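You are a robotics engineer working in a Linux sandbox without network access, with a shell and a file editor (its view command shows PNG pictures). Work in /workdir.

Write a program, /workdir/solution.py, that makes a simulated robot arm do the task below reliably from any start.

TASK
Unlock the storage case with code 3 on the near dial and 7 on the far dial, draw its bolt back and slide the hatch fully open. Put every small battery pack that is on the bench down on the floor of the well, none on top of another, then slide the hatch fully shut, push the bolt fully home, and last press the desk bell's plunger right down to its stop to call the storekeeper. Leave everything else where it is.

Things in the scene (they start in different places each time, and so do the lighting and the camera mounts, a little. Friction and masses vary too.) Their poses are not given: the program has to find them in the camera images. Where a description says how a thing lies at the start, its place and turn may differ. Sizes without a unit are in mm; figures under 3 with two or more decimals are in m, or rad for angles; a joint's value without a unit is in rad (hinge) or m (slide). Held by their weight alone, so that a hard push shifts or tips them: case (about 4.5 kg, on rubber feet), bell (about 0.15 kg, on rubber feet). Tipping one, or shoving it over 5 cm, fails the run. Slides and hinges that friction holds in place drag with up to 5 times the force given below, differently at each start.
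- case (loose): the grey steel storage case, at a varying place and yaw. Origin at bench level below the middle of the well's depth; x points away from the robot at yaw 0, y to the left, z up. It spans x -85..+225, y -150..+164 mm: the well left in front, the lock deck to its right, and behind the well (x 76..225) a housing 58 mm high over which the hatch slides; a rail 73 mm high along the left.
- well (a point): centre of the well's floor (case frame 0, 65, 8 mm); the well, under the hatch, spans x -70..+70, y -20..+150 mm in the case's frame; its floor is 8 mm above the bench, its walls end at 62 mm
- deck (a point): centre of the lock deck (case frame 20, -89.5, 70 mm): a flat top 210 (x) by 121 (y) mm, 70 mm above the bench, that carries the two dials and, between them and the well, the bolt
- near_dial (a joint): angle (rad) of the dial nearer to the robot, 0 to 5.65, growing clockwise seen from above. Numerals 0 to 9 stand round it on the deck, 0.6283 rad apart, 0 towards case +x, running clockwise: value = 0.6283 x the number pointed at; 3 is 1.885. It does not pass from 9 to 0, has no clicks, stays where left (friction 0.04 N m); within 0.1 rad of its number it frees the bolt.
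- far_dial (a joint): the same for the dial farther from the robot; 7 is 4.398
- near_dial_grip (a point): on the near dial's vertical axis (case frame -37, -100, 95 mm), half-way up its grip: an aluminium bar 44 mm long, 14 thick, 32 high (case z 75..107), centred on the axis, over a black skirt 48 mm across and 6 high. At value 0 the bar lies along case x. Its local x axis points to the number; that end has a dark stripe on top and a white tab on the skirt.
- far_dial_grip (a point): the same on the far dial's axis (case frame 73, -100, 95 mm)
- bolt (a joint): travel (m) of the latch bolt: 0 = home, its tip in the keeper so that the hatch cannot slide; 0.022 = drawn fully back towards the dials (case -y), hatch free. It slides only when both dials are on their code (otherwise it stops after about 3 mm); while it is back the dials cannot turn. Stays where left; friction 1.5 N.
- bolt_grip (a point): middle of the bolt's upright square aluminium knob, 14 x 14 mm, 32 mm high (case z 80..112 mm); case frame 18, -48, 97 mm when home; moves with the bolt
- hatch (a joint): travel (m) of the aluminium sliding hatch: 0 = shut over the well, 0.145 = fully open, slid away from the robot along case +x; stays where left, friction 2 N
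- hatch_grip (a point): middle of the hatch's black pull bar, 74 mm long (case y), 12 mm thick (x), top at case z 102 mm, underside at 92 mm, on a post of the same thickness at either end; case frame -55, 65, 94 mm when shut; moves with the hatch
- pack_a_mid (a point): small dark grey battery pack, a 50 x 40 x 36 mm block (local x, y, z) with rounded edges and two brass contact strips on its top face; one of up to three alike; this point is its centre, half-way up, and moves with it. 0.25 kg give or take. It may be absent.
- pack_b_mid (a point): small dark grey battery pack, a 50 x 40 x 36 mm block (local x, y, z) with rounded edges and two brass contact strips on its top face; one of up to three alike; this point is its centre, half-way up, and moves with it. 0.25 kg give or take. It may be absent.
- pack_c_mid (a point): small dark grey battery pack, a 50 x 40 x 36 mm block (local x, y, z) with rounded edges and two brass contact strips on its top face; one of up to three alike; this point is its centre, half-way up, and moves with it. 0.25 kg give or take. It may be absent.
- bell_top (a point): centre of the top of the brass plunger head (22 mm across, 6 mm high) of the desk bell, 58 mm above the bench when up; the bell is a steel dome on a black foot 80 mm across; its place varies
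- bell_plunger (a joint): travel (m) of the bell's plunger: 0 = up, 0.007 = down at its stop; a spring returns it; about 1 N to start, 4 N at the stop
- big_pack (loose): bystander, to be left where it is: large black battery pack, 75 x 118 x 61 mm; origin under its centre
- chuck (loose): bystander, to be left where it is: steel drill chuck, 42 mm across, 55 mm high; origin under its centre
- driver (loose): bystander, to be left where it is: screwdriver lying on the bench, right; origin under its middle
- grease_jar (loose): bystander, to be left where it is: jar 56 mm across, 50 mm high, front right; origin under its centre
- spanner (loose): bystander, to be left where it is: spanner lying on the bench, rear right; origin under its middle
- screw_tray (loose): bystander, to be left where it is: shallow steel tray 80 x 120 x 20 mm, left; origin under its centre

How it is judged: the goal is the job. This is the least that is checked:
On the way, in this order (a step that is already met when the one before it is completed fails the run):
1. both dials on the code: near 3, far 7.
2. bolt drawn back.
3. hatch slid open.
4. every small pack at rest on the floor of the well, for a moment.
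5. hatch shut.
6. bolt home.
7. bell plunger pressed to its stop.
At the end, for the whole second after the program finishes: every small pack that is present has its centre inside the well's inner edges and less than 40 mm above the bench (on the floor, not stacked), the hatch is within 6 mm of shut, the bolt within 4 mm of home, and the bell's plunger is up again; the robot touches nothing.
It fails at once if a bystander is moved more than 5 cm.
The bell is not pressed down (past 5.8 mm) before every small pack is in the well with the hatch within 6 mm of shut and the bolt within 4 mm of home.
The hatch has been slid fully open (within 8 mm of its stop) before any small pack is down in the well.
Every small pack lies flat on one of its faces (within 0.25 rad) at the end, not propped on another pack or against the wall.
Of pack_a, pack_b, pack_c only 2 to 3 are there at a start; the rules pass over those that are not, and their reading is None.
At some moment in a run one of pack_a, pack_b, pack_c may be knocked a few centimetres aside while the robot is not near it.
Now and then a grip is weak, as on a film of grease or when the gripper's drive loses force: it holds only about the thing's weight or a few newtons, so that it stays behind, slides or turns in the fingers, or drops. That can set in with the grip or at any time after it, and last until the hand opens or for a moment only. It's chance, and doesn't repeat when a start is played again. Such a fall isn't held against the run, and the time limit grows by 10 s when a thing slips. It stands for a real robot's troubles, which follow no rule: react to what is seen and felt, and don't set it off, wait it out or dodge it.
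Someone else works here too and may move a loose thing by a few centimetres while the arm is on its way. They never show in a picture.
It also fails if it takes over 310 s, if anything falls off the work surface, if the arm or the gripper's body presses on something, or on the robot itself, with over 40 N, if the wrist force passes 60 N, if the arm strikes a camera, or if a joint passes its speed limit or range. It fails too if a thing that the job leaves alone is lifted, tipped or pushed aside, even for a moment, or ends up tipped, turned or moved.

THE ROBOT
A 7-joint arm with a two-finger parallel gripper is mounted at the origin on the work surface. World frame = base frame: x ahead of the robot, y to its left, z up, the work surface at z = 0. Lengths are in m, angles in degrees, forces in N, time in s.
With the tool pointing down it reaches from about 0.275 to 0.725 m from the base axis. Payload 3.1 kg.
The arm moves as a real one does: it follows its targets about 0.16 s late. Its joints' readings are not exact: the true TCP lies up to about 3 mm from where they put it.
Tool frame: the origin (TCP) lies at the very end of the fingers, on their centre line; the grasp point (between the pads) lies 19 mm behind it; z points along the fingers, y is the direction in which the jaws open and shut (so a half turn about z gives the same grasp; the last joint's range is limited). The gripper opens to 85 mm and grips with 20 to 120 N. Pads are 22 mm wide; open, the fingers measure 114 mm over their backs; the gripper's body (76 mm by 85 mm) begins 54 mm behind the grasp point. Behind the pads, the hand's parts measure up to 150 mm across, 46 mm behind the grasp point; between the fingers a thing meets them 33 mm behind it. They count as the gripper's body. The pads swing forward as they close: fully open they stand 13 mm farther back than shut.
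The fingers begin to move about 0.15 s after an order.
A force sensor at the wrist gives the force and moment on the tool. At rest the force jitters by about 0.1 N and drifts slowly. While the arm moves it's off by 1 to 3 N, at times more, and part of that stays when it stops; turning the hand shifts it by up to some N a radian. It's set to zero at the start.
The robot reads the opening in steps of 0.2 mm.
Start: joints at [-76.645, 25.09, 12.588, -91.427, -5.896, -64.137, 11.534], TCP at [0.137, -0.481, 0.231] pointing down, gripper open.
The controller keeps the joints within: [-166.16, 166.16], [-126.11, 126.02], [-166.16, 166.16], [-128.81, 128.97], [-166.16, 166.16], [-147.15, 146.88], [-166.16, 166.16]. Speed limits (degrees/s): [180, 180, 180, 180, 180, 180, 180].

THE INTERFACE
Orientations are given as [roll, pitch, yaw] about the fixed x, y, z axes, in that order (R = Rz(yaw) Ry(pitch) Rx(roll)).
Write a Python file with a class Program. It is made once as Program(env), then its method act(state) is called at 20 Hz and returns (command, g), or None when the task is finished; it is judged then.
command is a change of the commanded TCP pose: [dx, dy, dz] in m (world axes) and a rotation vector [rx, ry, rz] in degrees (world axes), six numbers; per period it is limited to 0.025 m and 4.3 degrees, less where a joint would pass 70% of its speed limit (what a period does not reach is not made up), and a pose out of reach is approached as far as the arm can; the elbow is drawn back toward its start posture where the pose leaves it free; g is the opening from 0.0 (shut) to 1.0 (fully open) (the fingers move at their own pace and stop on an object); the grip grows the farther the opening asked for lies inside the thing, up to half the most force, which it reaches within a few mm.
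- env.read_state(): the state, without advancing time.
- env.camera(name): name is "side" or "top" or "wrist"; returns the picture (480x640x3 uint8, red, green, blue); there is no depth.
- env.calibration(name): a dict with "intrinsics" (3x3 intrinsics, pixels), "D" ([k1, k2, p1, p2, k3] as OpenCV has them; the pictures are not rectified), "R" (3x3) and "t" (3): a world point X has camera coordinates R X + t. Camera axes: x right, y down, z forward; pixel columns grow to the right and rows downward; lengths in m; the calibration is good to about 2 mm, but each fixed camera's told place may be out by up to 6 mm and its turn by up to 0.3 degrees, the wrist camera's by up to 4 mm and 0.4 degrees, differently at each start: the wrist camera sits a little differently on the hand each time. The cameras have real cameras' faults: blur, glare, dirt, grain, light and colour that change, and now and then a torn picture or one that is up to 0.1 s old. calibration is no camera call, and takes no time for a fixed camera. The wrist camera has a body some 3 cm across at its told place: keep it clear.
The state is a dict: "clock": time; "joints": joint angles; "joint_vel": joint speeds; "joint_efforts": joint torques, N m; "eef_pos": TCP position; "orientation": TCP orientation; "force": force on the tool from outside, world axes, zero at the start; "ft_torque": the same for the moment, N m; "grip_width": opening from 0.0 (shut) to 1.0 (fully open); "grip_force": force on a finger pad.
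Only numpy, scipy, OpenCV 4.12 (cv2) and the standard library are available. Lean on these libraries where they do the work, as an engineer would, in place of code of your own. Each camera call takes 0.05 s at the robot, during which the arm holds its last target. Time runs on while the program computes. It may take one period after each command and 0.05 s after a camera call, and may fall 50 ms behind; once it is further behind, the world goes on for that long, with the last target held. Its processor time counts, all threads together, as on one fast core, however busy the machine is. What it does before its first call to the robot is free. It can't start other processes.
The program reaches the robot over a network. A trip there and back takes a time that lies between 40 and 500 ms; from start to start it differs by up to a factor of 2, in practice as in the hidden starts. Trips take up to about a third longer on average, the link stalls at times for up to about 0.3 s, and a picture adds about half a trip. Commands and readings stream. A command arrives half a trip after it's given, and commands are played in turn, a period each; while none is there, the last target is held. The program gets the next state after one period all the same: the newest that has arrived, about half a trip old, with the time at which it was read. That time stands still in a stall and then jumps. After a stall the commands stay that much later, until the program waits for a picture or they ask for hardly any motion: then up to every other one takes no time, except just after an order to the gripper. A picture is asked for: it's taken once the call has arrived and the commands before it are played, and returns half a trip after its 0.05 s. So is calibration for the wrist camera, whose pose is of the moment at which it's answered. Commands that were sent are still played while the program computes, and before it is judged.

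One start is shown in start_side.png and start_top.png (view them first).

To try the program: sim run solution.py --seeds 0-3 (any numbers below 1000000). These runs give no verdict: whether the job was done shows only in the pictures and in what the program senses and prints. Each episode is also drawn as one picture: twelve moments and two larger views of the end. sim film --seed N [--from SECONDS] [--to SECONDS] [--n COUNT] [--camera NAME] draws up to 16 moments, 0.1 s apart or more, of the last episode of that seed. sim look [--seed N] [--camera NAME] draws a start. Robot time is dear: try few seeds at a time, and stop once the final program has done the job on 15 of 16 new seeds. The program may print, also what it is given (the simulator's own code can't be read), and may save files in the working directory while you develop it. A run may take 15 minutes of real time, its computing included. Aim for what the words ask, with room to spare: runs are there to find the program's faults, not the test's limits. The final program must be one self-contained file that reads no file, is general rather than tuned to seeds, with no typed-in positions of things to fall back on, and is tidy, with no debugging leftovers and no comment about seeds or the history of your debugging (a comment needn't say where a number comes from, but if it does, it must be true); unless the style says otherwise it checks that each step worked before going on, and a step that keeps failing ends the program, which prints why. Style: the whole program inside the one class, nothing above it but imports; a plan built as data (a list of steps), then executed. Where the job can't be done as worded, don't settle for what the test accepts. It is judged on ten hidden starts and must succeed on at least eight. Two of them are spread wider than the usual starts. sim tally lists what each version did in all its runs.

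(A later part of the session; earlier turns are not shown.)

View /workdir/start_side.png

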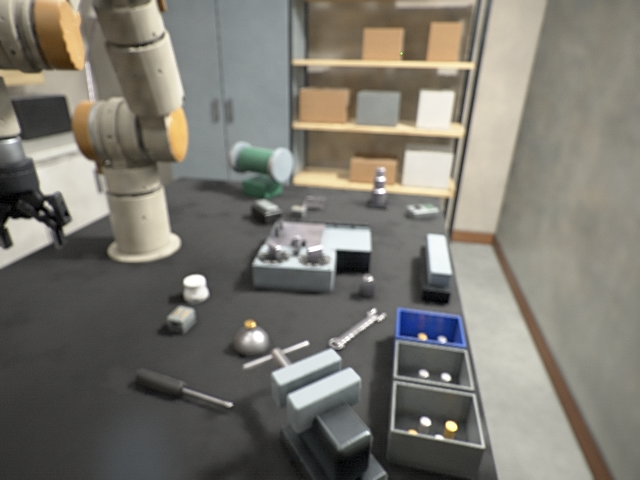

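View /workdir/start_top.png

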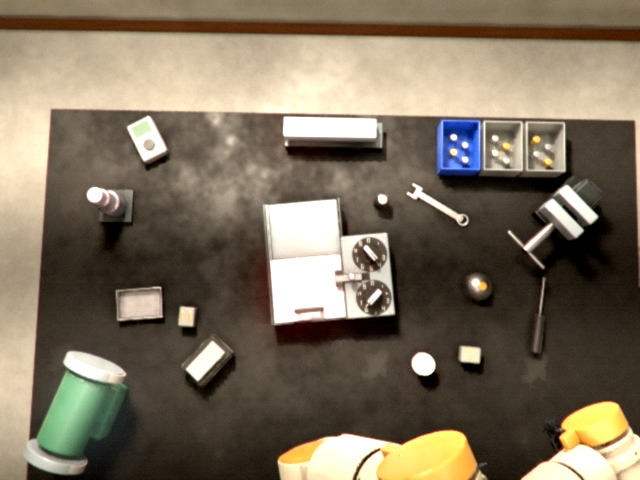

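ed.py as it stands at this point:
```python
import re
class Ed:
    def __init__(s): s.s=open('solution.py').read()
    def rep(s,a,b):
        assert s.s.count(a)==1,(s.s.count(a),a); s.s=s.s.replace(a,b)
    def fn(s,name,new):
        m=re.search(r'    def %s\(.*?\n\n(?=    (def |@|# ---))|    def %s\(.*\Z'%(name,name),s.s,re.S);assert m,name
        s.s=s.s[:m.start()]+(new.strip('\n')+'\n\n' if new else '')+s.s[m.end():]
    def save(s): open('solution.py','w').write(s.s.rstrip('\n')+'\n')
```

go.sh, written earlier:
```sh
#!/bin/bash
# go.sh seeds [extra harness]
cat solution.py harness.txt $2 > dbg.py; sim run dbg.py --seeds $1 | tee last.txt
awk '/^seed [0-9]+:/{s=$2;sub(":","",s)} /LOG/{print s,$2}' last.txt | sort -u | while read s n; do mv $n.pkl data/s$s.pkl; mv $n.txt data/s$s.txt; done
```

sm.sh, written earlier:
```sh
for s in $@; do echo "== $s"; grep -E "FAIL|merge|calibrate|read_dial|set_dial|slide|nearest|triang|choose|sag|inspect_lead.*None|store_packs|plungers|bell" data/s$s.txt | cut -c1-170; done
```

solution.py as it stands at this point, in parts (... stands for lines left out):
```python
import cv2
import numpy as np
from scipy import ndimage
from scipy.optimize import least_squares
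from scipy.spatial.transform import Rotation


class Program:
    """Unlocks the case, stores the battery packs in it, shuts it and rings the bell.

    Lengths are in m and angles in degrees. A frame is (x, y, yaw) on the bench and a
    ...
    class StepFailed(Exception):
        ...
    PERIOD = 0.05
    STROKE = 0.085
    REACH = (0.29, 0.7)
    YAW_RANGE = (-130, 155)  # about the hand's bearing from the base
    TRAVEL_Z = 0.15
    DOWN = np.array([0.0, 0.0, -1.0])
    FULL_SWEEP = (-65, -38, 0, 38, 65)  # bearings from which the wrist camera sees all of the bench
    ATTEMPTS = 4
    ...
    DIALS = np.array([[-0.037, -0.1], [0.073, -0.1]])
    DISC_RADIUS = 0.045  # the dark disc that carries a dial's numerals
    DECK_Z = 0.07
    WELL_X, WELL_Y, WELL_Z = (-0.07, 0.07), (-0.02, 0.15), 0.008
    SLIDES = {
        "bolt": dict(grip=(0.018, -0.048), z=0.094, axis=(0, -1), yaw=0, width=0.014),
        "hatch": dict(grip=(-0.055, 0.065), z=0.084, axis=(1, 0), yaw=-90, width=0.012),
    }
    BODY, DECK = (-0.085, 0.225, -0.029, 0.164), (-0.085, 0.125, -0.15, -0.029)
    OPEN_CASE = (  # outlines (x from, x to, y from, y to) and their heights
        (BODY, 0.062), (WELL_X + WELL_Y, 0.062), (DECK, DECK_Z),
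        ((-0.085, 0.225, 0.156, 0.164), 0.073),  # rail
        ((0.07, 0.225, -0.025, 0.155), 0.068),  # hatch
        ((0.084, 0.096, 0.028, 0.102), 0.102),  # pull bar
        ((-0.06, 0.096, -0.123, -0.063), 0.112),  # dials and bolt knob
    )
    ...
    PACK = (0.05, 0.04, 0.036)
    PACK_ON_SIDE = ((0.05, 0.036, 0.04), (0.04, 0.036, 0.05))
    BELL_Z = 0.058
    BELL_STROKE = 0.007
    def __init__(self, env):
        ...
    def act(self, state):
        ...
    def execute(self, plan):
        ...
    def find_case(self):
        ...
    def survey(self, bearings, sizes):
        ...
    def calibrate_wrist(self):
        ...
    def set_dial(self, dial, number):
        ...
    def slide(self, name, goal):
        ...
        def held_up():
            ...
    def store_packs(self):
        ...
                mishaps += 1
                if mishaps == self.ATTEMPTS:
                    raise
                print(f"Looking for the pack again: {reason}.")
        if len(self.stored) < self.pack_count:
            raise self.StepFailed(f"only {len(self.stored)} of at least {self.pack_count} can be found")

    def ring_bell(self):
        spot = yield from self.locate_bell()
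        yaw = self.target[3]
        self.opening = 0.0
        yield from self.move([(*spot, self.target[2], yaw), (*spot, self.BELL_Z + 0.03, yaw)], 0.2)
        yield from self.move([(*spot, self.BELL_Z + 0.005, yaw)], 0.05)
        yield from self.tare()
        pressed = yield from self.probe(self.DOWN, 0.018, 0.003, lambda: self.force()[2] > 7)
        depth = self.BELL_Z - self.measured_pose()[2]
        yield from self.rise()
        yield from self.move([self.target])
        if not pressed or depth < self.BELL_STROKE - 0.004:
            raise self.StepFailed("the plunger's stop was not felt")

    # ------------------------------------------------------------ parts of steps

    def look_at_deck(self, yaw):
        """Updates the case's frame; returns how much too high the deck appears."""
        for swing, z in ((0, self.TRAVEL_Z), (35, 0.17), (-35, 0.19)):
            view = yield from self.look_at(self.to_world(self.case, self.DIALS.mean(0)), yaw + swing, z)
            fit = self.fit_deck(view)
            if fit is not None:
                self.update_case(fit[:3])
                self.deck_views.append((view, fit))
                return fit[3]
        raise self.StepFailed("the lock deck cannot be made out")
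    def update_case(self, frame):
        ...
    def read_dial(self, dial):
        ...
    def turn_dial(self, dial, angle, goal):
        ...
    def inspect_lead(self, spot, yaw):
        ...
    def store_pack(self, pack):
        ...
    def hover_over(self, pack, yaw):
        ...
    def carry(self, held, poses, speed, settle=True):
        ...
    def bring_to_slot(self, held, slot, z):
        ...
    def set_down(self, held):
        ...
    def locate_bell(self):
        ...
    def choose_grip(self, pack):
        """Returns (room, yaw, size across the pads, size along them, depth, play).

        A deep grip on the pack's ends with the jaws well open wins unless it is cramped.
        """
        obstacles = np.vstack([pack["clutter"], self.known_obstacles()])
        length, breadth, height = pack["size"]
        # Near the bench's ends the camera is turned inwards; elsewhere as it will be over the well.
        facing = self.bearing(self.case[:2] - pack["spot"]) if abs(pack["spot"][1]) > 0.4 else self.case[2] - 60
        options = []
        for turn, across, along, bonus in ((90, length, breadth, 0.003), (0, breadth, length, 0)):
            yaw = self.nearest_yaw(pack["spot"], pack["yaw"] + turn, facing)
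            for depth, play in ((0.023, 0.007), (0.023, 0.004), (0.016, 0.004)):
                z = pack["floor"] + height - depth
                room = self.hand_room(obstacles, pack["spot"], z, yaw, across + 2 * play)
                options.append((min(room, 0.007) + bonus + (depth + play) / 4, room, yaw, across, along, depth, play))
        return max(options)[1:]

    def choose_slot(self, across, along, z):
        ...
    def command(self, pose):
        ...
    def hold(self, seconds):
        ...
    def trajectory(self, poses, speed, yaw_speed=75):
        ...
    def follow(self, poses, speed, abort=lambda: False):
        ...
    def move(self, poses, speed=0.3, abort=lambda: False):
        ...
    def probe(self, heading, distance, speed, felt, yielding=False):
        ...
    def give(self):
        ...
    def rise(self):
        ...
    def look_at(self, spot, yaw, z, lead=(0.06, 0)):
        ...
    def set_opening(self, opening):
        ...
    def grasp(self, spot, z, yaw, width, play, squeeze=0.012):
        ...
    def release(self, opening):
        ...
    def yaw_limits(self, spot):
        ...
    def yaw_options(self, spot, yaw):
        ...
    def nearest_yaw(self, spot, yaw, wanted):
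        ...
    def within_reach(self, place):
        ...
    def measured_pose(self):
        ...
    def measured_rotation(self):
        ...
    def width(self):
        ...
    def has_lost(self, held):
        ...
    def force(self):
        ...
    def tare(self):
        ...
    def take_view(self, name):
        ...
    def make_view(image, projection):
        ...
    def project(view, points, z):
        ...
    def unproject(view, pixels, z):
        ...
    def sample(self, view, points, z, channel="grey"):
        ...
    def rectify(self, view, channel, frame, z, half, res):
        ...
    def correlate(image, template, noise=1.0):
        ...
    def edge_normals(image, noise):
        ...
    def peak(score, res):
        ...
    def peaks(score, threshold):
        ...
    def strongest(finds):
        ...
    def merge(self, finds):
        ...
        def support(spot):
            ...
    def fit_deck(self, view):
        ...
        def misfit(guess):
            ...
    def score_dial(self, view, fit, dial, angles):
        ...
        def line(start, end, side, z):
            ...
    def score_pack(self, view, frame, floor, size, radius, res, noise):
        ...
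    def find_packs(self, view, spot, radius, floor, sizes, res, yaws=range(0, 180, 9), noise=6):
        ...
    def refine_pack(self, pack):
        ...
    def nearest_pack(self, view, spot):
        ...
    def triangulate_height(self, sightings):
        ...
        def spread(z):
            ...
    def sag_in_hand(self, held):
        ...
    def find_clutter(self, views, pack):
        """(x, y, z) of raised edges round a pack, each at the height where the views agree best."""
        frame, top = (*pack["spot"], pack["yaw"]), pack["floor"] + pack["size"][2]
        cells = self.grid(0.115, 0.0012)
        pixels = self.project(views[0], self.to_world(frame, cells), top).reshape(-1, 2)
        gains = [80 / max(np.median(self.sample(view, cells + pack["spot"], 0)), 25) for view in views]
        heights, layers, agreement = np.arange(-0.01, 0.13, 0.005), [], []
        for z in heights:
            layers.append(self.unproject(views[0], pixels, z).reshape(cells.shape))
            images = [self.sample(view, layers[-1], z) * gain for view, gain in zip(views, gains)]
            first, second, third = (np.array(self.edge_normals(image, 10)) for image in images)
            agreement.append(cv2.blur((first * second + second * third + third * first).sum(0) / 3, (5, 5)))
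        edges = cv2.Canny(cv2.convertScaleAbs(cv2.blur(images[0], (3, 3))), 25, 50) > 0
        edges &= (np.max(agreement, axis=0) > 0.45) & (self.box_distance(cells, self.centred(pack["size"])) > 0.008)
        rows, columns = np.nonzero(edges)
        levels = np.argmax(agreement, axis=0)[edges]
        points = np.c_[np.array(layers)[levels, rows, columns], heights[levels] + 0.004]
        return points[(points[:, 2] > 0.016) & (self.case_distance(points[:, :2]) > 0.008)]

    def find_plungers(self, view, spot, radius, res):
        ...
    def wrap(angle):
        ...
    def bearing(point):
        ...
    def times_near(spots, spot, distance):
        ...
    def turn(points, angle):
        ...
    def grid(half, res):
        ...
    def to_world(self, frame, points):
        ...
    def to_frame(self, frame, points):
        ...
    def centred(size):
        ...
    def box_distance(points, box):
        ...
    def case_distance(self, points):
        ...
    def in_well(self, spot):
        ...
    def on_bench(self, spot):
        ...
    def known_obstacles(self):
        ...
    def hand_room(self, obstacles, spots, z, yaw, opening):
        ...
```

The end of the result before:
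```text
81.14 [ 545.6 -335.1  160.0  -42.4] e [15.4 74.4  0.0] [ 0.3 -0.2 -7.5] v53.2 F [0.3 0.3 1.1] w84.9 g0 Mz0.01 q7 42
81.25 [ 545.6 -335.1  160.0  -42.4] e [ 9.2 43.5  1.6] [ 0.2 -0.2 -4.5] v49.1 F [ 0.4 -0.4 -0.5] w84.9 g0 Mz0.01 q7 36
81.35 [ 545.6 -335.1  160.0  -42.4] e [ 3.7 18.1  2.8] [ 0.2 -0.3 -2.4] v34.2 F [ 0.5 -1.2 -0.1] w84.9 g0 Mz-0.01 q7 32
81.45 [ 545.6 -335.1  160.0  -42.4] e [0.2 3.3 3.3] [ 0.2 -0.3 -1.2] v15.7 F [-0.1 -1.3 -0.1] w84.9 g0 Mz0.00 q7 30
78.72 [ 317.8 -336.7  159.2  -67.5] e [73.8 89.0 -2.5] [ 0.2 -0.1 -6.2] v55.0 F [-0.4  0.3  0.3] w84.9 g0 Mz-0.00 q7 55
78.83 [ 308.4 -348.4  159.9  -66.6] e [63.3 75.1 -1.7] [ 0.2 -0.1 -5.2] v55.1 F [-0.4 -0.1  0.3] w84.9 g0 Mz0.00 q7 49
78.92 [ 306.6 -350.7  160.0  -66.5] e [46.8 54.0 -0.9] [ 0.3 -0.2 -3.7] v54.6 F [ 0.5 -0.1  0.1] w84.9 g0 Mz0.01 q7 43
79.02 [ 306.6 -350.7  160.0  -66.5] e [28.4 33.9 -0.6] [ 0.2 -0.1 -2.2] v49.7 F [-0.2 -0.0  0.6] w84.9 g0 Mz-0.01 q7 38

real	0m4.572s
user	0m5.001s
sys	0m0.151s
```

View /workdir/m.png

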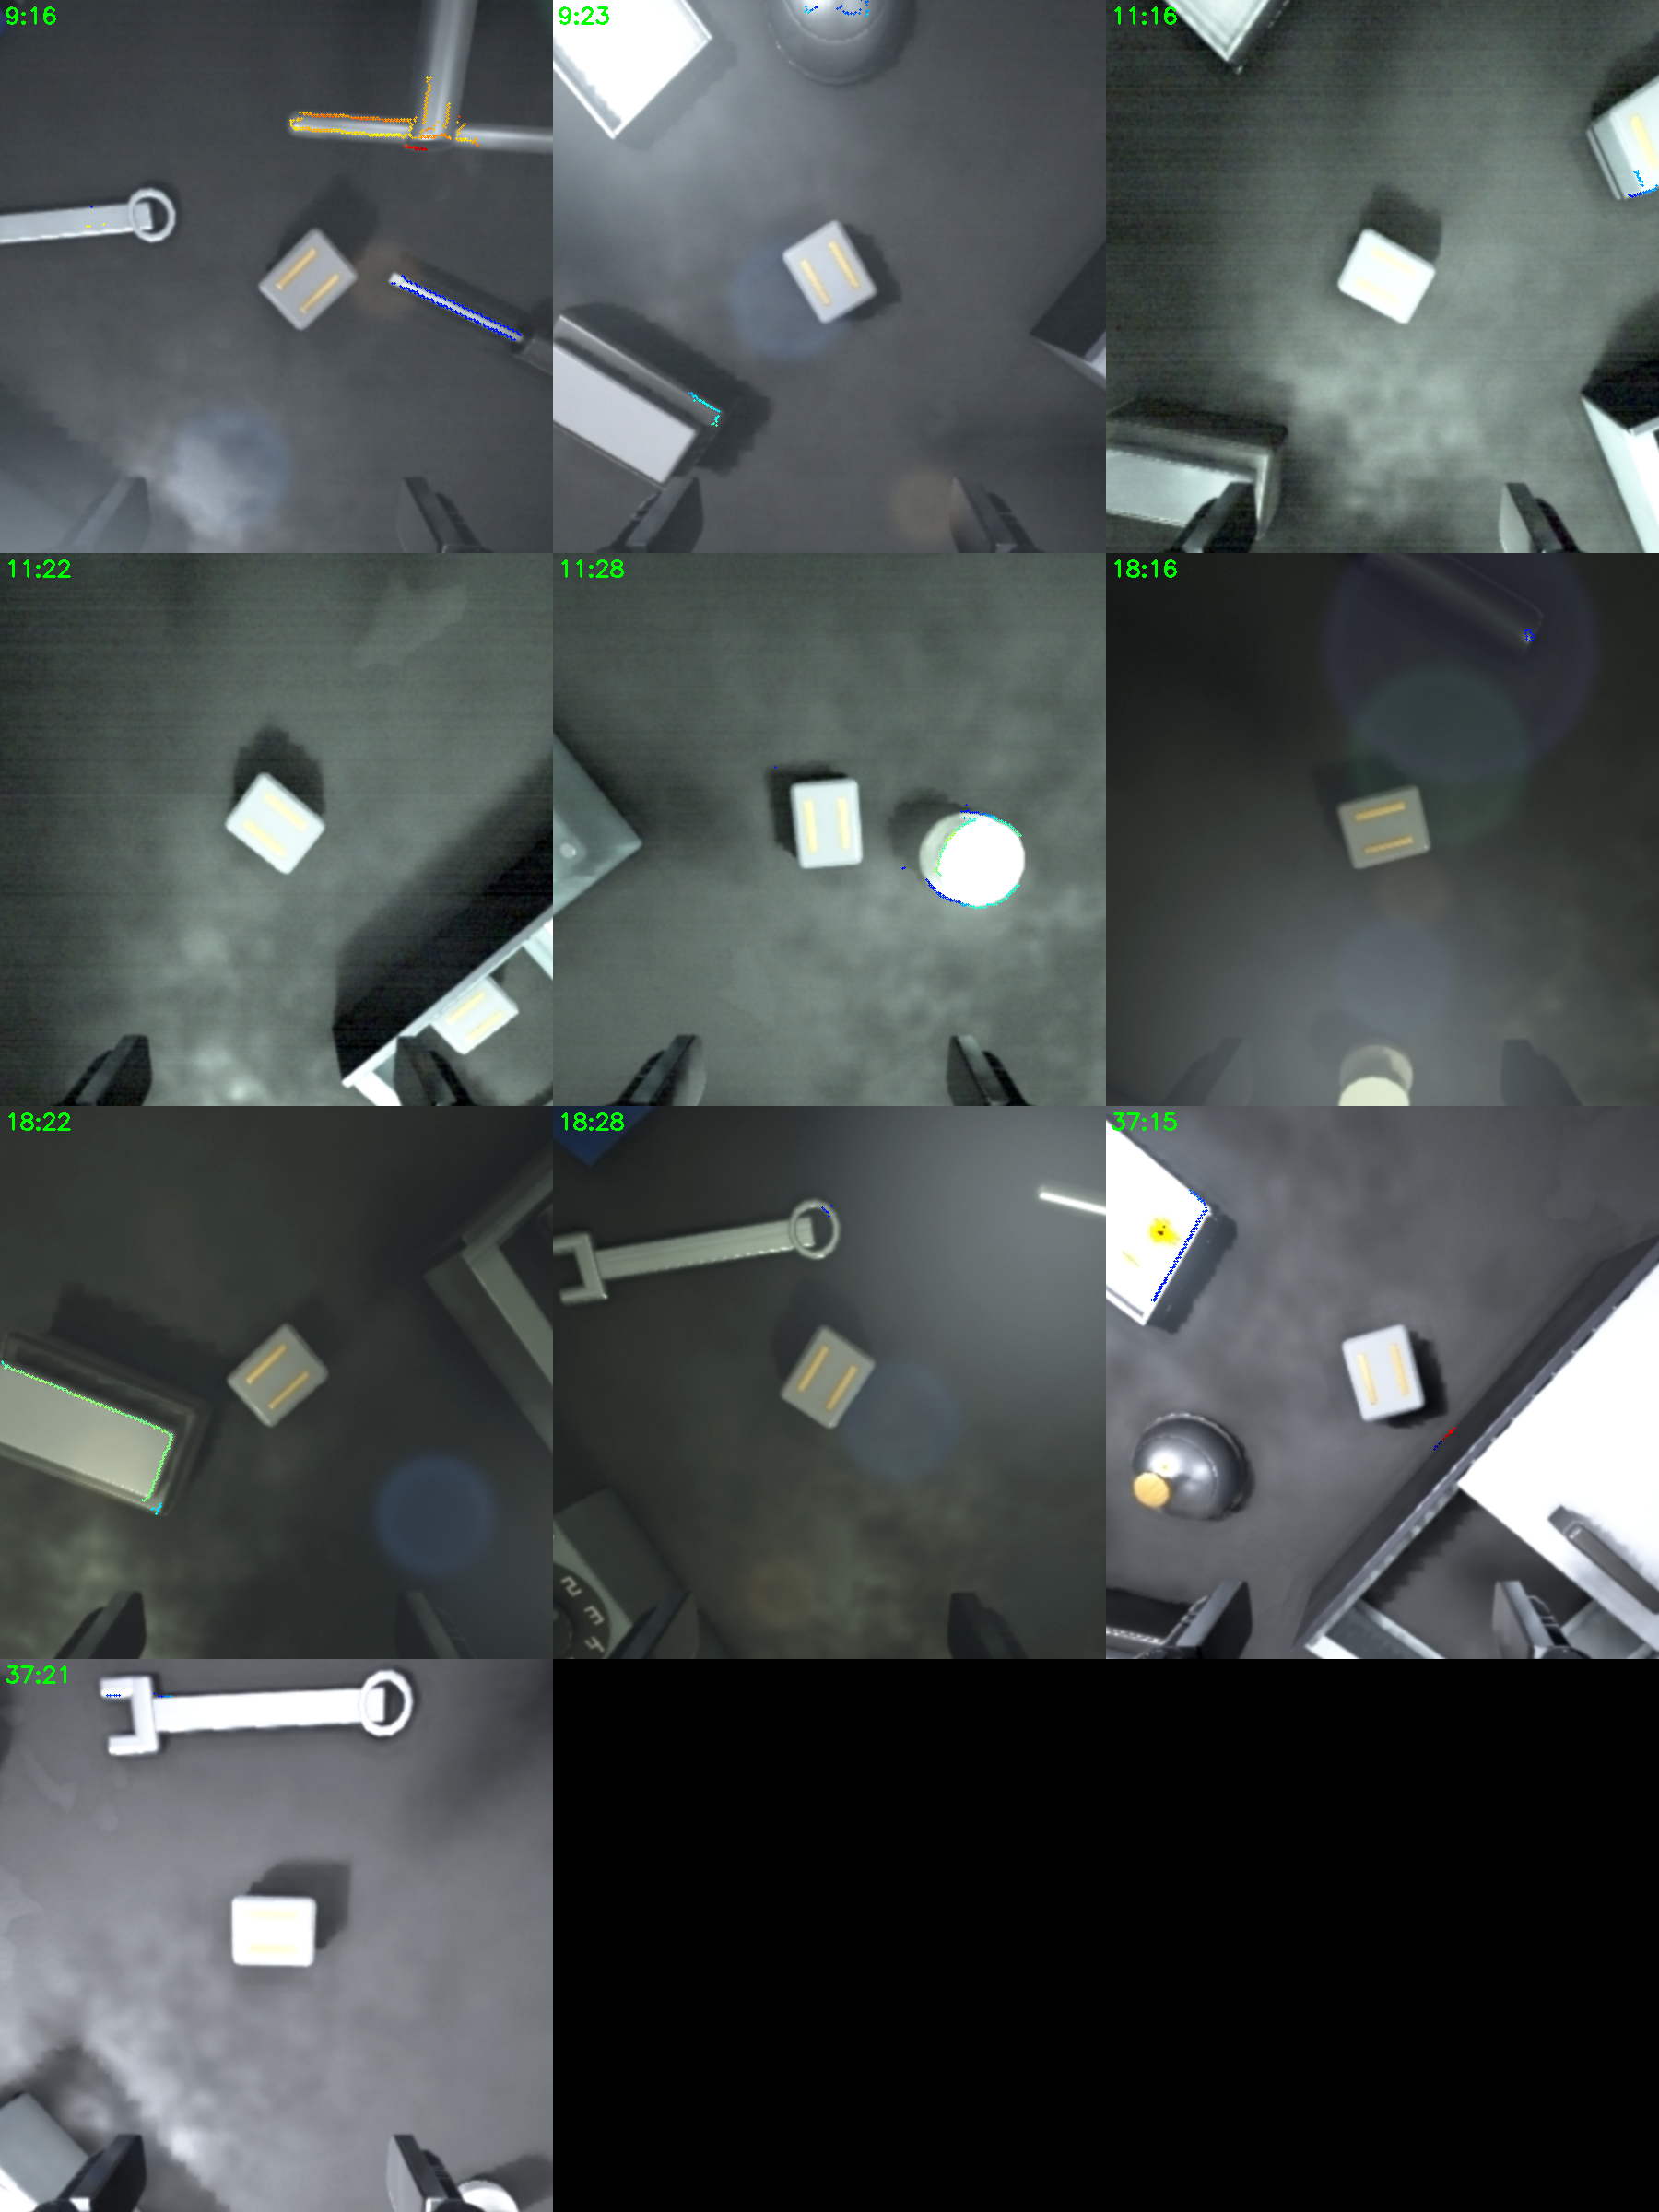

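```bash
cd /workdir; python3 - <<'E'
from ed import Ed
e=Ed()
e.rep('''        return points[(points[:, 2] > 0.016) & (self.case_distance(points[:, :2]) > 0.008)]''',
'''        points = points[(points[:, 2] > 0.016) & (self.case_distance(points[:, :2]) > 0.015)]
        return points[cKDTree(points).query_ball_point(points, 0.006, return_length=True) > 4]''')
e.rep("from scipy.spatial.transform","from scipy.spatial import cKDTree\nfrom scipy.spatial.transform")
e.rep('''                options.append((min(room, 0.007) + bonus + (depth + play) / 4, room, yaw, across, along, depth, play))''',
'''                merit = min(room, 0.007) + 0.3 * min(room, 0.024) + 0.4 * (depth + play) + bonus
                options.append((merit, room, yaw, across, along, depth, play))''')
e.rep("(90, length, breadth, 0.003)","(90, length, breadth, 0.002)")
e.fn('ring_bell','''
    def ring_bell(self):
        """Presses with shut fingers, feeling first the plunger's spring and then its stop."""
        spot = yield from self.locate_bell()
        yaw = self.target[3]
        self.opening = 0.0
        yield from self.follow([(*spot, self.target[2], yaw), (*spot, self.BELL_Z + 0.03, yaw)], 0.2)
        yield from self.move([(*spot, self.BELL_Z + 0.005, yaw)], 0.05)
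        yield from self.tare()
        depths = []

        def at_stop():
            if self.force()[2] > 1.2:
                depths.append(self.BELL_Z - self.measured_pose()[2])
            return self.force()[2] > 7

        pressed = yield from self.probe(self.DOWN, 0.018, 0.003, at_stop)
        yield from self.move([(*spot, self.TRAVEL_Z, yaw)], 0.12)
        if not pressed or np.ptp(depths) < 0.002 or abs(depths[-1] - self.BELL_STROKE) > 0.0045:
            raise self.StepFailed("the plunger was not felt to go down to its stop")
''')
e.save()
h=open('harness.txt').read().replace("check_well recover","hover_over set_down bring_to_slot");open('harness.txt','w').write(h)
E
python3 -c "
from scipy.spatial import cKDTree;import numpy as np
p=np.zeros((0,3));print(p[cKDTree(p).query_ball_point(p,.1,return_length=True)>4].shape)"
cat > drop1.txt <<'E'
    todo=['bench','high'];left=0
    def tamper(s,r):
        if r is None or s.case is None: return r
        x,y=s.to_frame(s.case,s.state['eef_pos'][:2]);z=s.state['eef_pos'][2]
        if s.todo and s.state['grip_force']>30 and s.width()>.03 and z>.095 and not s.left:
            k=s.todo[0]
            if (k=='bench' and x<-.11 and abs(y)<.17) or (k=='high' and x>-.02 and 0<y<.14) or (k=='wall' and -.108<x<0 and .008<y<.14 and len(s.stored)==1):
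                s.todo.pop(0);s.left=6;s.ev('TAMPER '+k)
        if s.left: s.left-=1;return r[0],r[1]+.016/.085
        return r
E
sed "s/\['bench','high'\]/['wall','bench']/" drop1.txt > drop2.txt; sed -i 's/FAIL|/FAIL|TAMPER|set_down|/;s/|plungers//' sm.sh
./go.sh 1 drop1.txt; ./go.sh 2 drop2.txt; bash sm.sh 1 2
```

```text
(0, 3)
seed 1: ran (224.81 s, 5.07 s of it while the program computed)
  peaks (forces smoothed over 0.04 s; joint_speed as a share of its limit): {'wrist_N': 27.28, 'joint_speed': 0.45}; upsets: ['pack_c knocked at 34.6 s']
  printed:
    Looking for the pack again: it slipped out of the fingers.
    Looking for the pack again: it slipped out of the fingers.
    Done: every step passed its check.
    LOG data/r_467187
seed 1 drawn, picture: /workdir/pics/film_11_1.png
1 run
seed 2: ran (243.72 s, 3.65 s of it while the program computed)
  peaks (forces smoothed over 0.04 s; joint_speed as a share of its limit): {'wrist_N': 27.85, 'joint_speed': 0.54}; upsets: ['pack_c knocked at 46.0 s', 'pack_a was moved 19 mm at 111.8 s']
  printed:
    Looking for the pack again: it slipped out of the fingers.
    Looking for the pack again: it slipped out of the fingers.
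    Done: every step passed its check.
    LOG data/r_441912
seed 2 drawn, picture: /workdir/pics/film_12_2.png
1 run
== 1
  12.2 v5     merge -> [[0.3409 0.4007] [0.5289 0.1951]]
  12.2 v5     merge -> [[ 0.4977 -0.4463]]
  21.4 v8  calibrate_wrist[] -> None F10.3 w84.9 [[ 0.0822  0.0097 -0.1422] [4.1769 1.6815]]
  21.4 v8  read_dial[0] -> 278.5 F0.0 w84.9 
  35.3 v9  read_dial[0] -> 107 F1.1 w36.1 
  35.3 v9  set_dial[0 3] -> None F27.0 w36.1 
  35.3 v9  read_dial[1] -> 195.5 F0.0 w36.1 
  46.9 v10 read_dial[1] -> 251.5 F1.6 w36.1 
  46.9 v10 set_dial[1 7] -> None F16.7 w36.1 
  59.4 v11 slide[bolt 0.022] -> None F17.4 w34.0 {bol=0.02216 hat=0}
  77.4 v12 slide[hatch 0.145] -> None F16.9 w32.1 {bol=0.02216 hat=0.1458}
  80.8 v13    nearest_pack -> {spo=[0.3461 0.399 ] yaw=71 siz=[0.05 0.04 0.036] flo=0.004 sco=2.1 out=0.9667 str=0.9665}
  84.9 v15    triangulate_height -> 0.035
  84.9 v15    choose_grip -> [0.03327 -19 0.05 0.04 0.023 0.007]
  84.9 v15    choose_slot -> [0 0.119 -90]
  96.5 v16 TAMPER bench
  99.2 v16 FAIL bring_to_slot it slipped out of the fingers
  99.2 v16 FAIL store_pack it slipped out of the fingers
 101.7 v17    nearest_pack -> {spo=[ 0.4518 -0.0228] yaw=18 siz=[0.05 0.04 0.036] flo=0.004 sco=2.048 out=0.9206 str=0.9639}
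 103.4 v18    nearest_pack -> {spo=[ 0.4519 -0.0217] yaw=18 siz=[0.05 0.04 0.036] flo=0.004 sco=2.068 out=0.9302 str=0.9688}
 106.9 v20    triangulate_height -> 0.037
 106.9 v20    choose_grip -> [0.01151 18 0.04 0.05 0.023 0.007]
 106.9 v20    choose_slot -> [0 0.119 -90]
 119.8 v22 TAMPER high
 121.7 v22 FAIL bring_to_slot it slipped out of the fingers
 121.7 v22 FAIL store_pack it slipped out of the fingers
 124.4 v23    nearest_pack -> {spo=[0.57   0.0458] yaw=79 siz=[0.05 0.04 0.036] flo=0.004 sco=2 out=0.8889 str=0.9555}
 128.4 v25    triangulate_height -> 0.043
 128.4 v25    choose_grip -> [0.003444 -101 0.04 0.05 0.016 0.004]
 128.4 v25    choose_slot -> [0 0.119 -90]
 130.3 v26    nearest_pack -> {spo=[0.4879 0.258 ] yaw=42 siz=[0.05 0.04 0.036] flo=0.004 sco=2.033 out=0.9293 str=0.9518}
 131.8 v27    nearest_pack -> {spo=[0.4868 0.2591] yaw=43 siz=[0.05 0.04 0.036] flo=0.004 sco=2.116 out=0.973 str=0.9714}
 136.0 v29    triangulate_height -> 0.035
 136.0 v29    choose_grip -> [0.02247 -47 0.05 0.04 0.023 0.007]
 136.0 v29    choose_slot -> [0 0.011 -90]
 151.9 v32    sag_in_hand -> 0.00126
 161.9 v33 set_down[{siz=[0.05 0.04 0.036] wid=0.05 gri=0.013}] -> None F14.9 w59.9 
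 177.0 v39    merge -> []
 177.0 v39    merge -> [[ 0.4975 -0.4485]]
 177.0 v39 store_packs[] -> None F19.2 w84.9 
 195.0 v40 slide[hatch 0] -> None F27.5 w32.1 {bol=0.02216 hat=0.0009342}
 208.4 v41 slide[bolt 0] -> None F25.6 w34.0 {bol=-0.0002019 hat=0.0009342}
 213.7 v43 locate_bell[] -> [ 0.4975 -0.4495] F2.5 w84.9 
 223.3 v43 ring_bell[] -> None F13.8 w0.0 
== 2
  12.8 v5     merge -> [[ 0.5238 -0.2372] [0.4682 0.3979] [ 0.6122 -0.2987]]
  12.8 v5     merge -> [[0.4154 0.2702]]
  21.9 v8  calibrate_wrist[] -> None F5.0 w84.9 [[ 0.0833  0.0055 -0.1431] [1.1707 1.2017]]
  21.9 v8  read_dial[0] -> 254 F0.0 w84.9 
  34.8 v9  read_dial[0] -> 107 F1.0 w36.1 
  34.8 v9  set_dial[0 3] -> None F28.1 w36.1 
  34.8 v9  read_dial[1] -> 110.5 F0.0 w36.1 
  47.9 v10 read_dial[1] -> 252 F1.4 w36.1 
  47.9 v10 set_dial[1 7] -> None F20.0 w36.1 
  60.4 v11 slide[bolt 0.022] -> None F11.6 w34.0 {bol=0.02216 hat=0}
  77.6 v12 slide[hatch 0.145] -> None F21.9 w32.1 {bol=0.02216 hat=0.145}
  80.2 v13    nearest_pack -> {spo=[ 0.5263 -0.2373] yaw=125 siz=[0.05 0.04 0.036] flo=0.004 sco=2.05 out=0.9379 str=0.956}
  84.0 v15    triangulate_height -> 0.035
  84.0 v15    choose_grip -> [0.01426 -55 0.04 0.05 0.023 0.007]
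  84.0 v15    choose_slot -> [0 0.119 -90]
 100.5 v18    sag_in_hand -> 0.00126
 110.2 v19 set_down[{siz=[0.05 0.04 0.036] wid=0.04 gri=0.013}] -> None F20.5 w50.0 
 113.6 v20    nearest_pack -> {spo=[0.4852 0.3936] yaw=137 siz=[0.05 0.04 0.036] flo=0.004 sco=1.996 out=0.948 str=0.9242}
 118.0 v22    triangulate_height -> 0.034
 118.0 v22    choose_grip -> [0.04198 47 0.05 0.04 0.023 0.007]
 118.0 v22    choose_slot -> [0 0.011 -90]
 131.0 v24 TAMPER wall
 133.4 v24 FAIL bring_to_slot it slipped out of the fingers
 133.4 v24 FAIL store_pack it slipped out of the fingers
 136.3 v25    nearest_pack -> {spo=[0.4678 0.0632] yaw=-1 siz=[0.05 0.036 0.04] flo=0.004 sco=0.8248 out=0.8248 str=0}
 138.4 v26    nearest_pack -> {spo=[0.4678 0.0622] yaw=-2 siz=[0.05 0.036 0.04] flo=0.004 sco=0.8422 out=0.8422 str=0}
 141.9 v28    triangulate_height -> 0.045
 141.9 v28    choose_grip -> [-0.001715 -92 0.05 0.036 0.016 0.004]
 141.9 v28    choose_slot -> [0 0.009 -90]
 145.2 v29    nearest_pack -> {spo=[ 0.5847 -0.2608] yaw=14 siz=[0.05 0.04 0.036] flo=0.004 sco=1.863 out=0.8003 str=0.9312}
 147.5 v30    nearest_pack -> {spo=[ 0.5841 -0.2605] yaw=15 siz=[0.05 0.04 0.036] flo=0.004 sco=1.998 out=0.8959 str=0.9509}
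 151.0 v32    triangulate_height -> 0.034
 151.0 v32    choose_grip -> [0.06489 -75 0.05 0.04 0.023 0.007]
 151.0 v32    choose_slot -> [0 0.013 -90]
 162.4 v33 TAMPER bench
 164.8 v33 FAIL bring_to_slot it slipped out of the fingers
 164.8 v33 FAIL store_pack it slipped out of the fingers
 167.4 v34    nearest_pack -> {spo=[ 0.3514 -0.0499] yaw=4 siz=[0.05 0.04 0.036] flo=0.004 sco=1.964 out=0.8841 str=0.9398}
 169.0 v35    nearest_pack -> {spo=[ 0.3513 -0.0514] yaw=4 siz=[0.05 0.04 0.036] flo=0.004 sco=2.006 out=0.9134 str=0.9463}
 172.1 v37    triangulate_height -> 0.037
 172.1 v37    choose_grip -> [0.007694 4 0.04 0.05 0.023 0.007]
 172.1 v37    choose_slot -> [0 0.013 -90]
 187.7 v40    sag_in_hand -> 0.00252
 197.7 v41 set_down[{siz=[0.05 0.04 0.036] wid=0.04 gri=0.013}] -> None F22.3 w50.0 
 197.7 v41 store_packs[] -> None F22.3 w50.0 
 214.5 v42 slide[hatch 0] -> None F28.5 w32.1 {bol=0.02216 hat=-0.0004271}
 228.0 v43 slide[bolt 0] -> None F11.4 w34.0 {bol=-0.0002482 hat=-0.0004271}
 232.5 v45 locate_bell[] -> [0.4159 0.2732] F2.8 w84.9 
 242.2 v45 ring_bell[] -> None F19.5 w0.0
```

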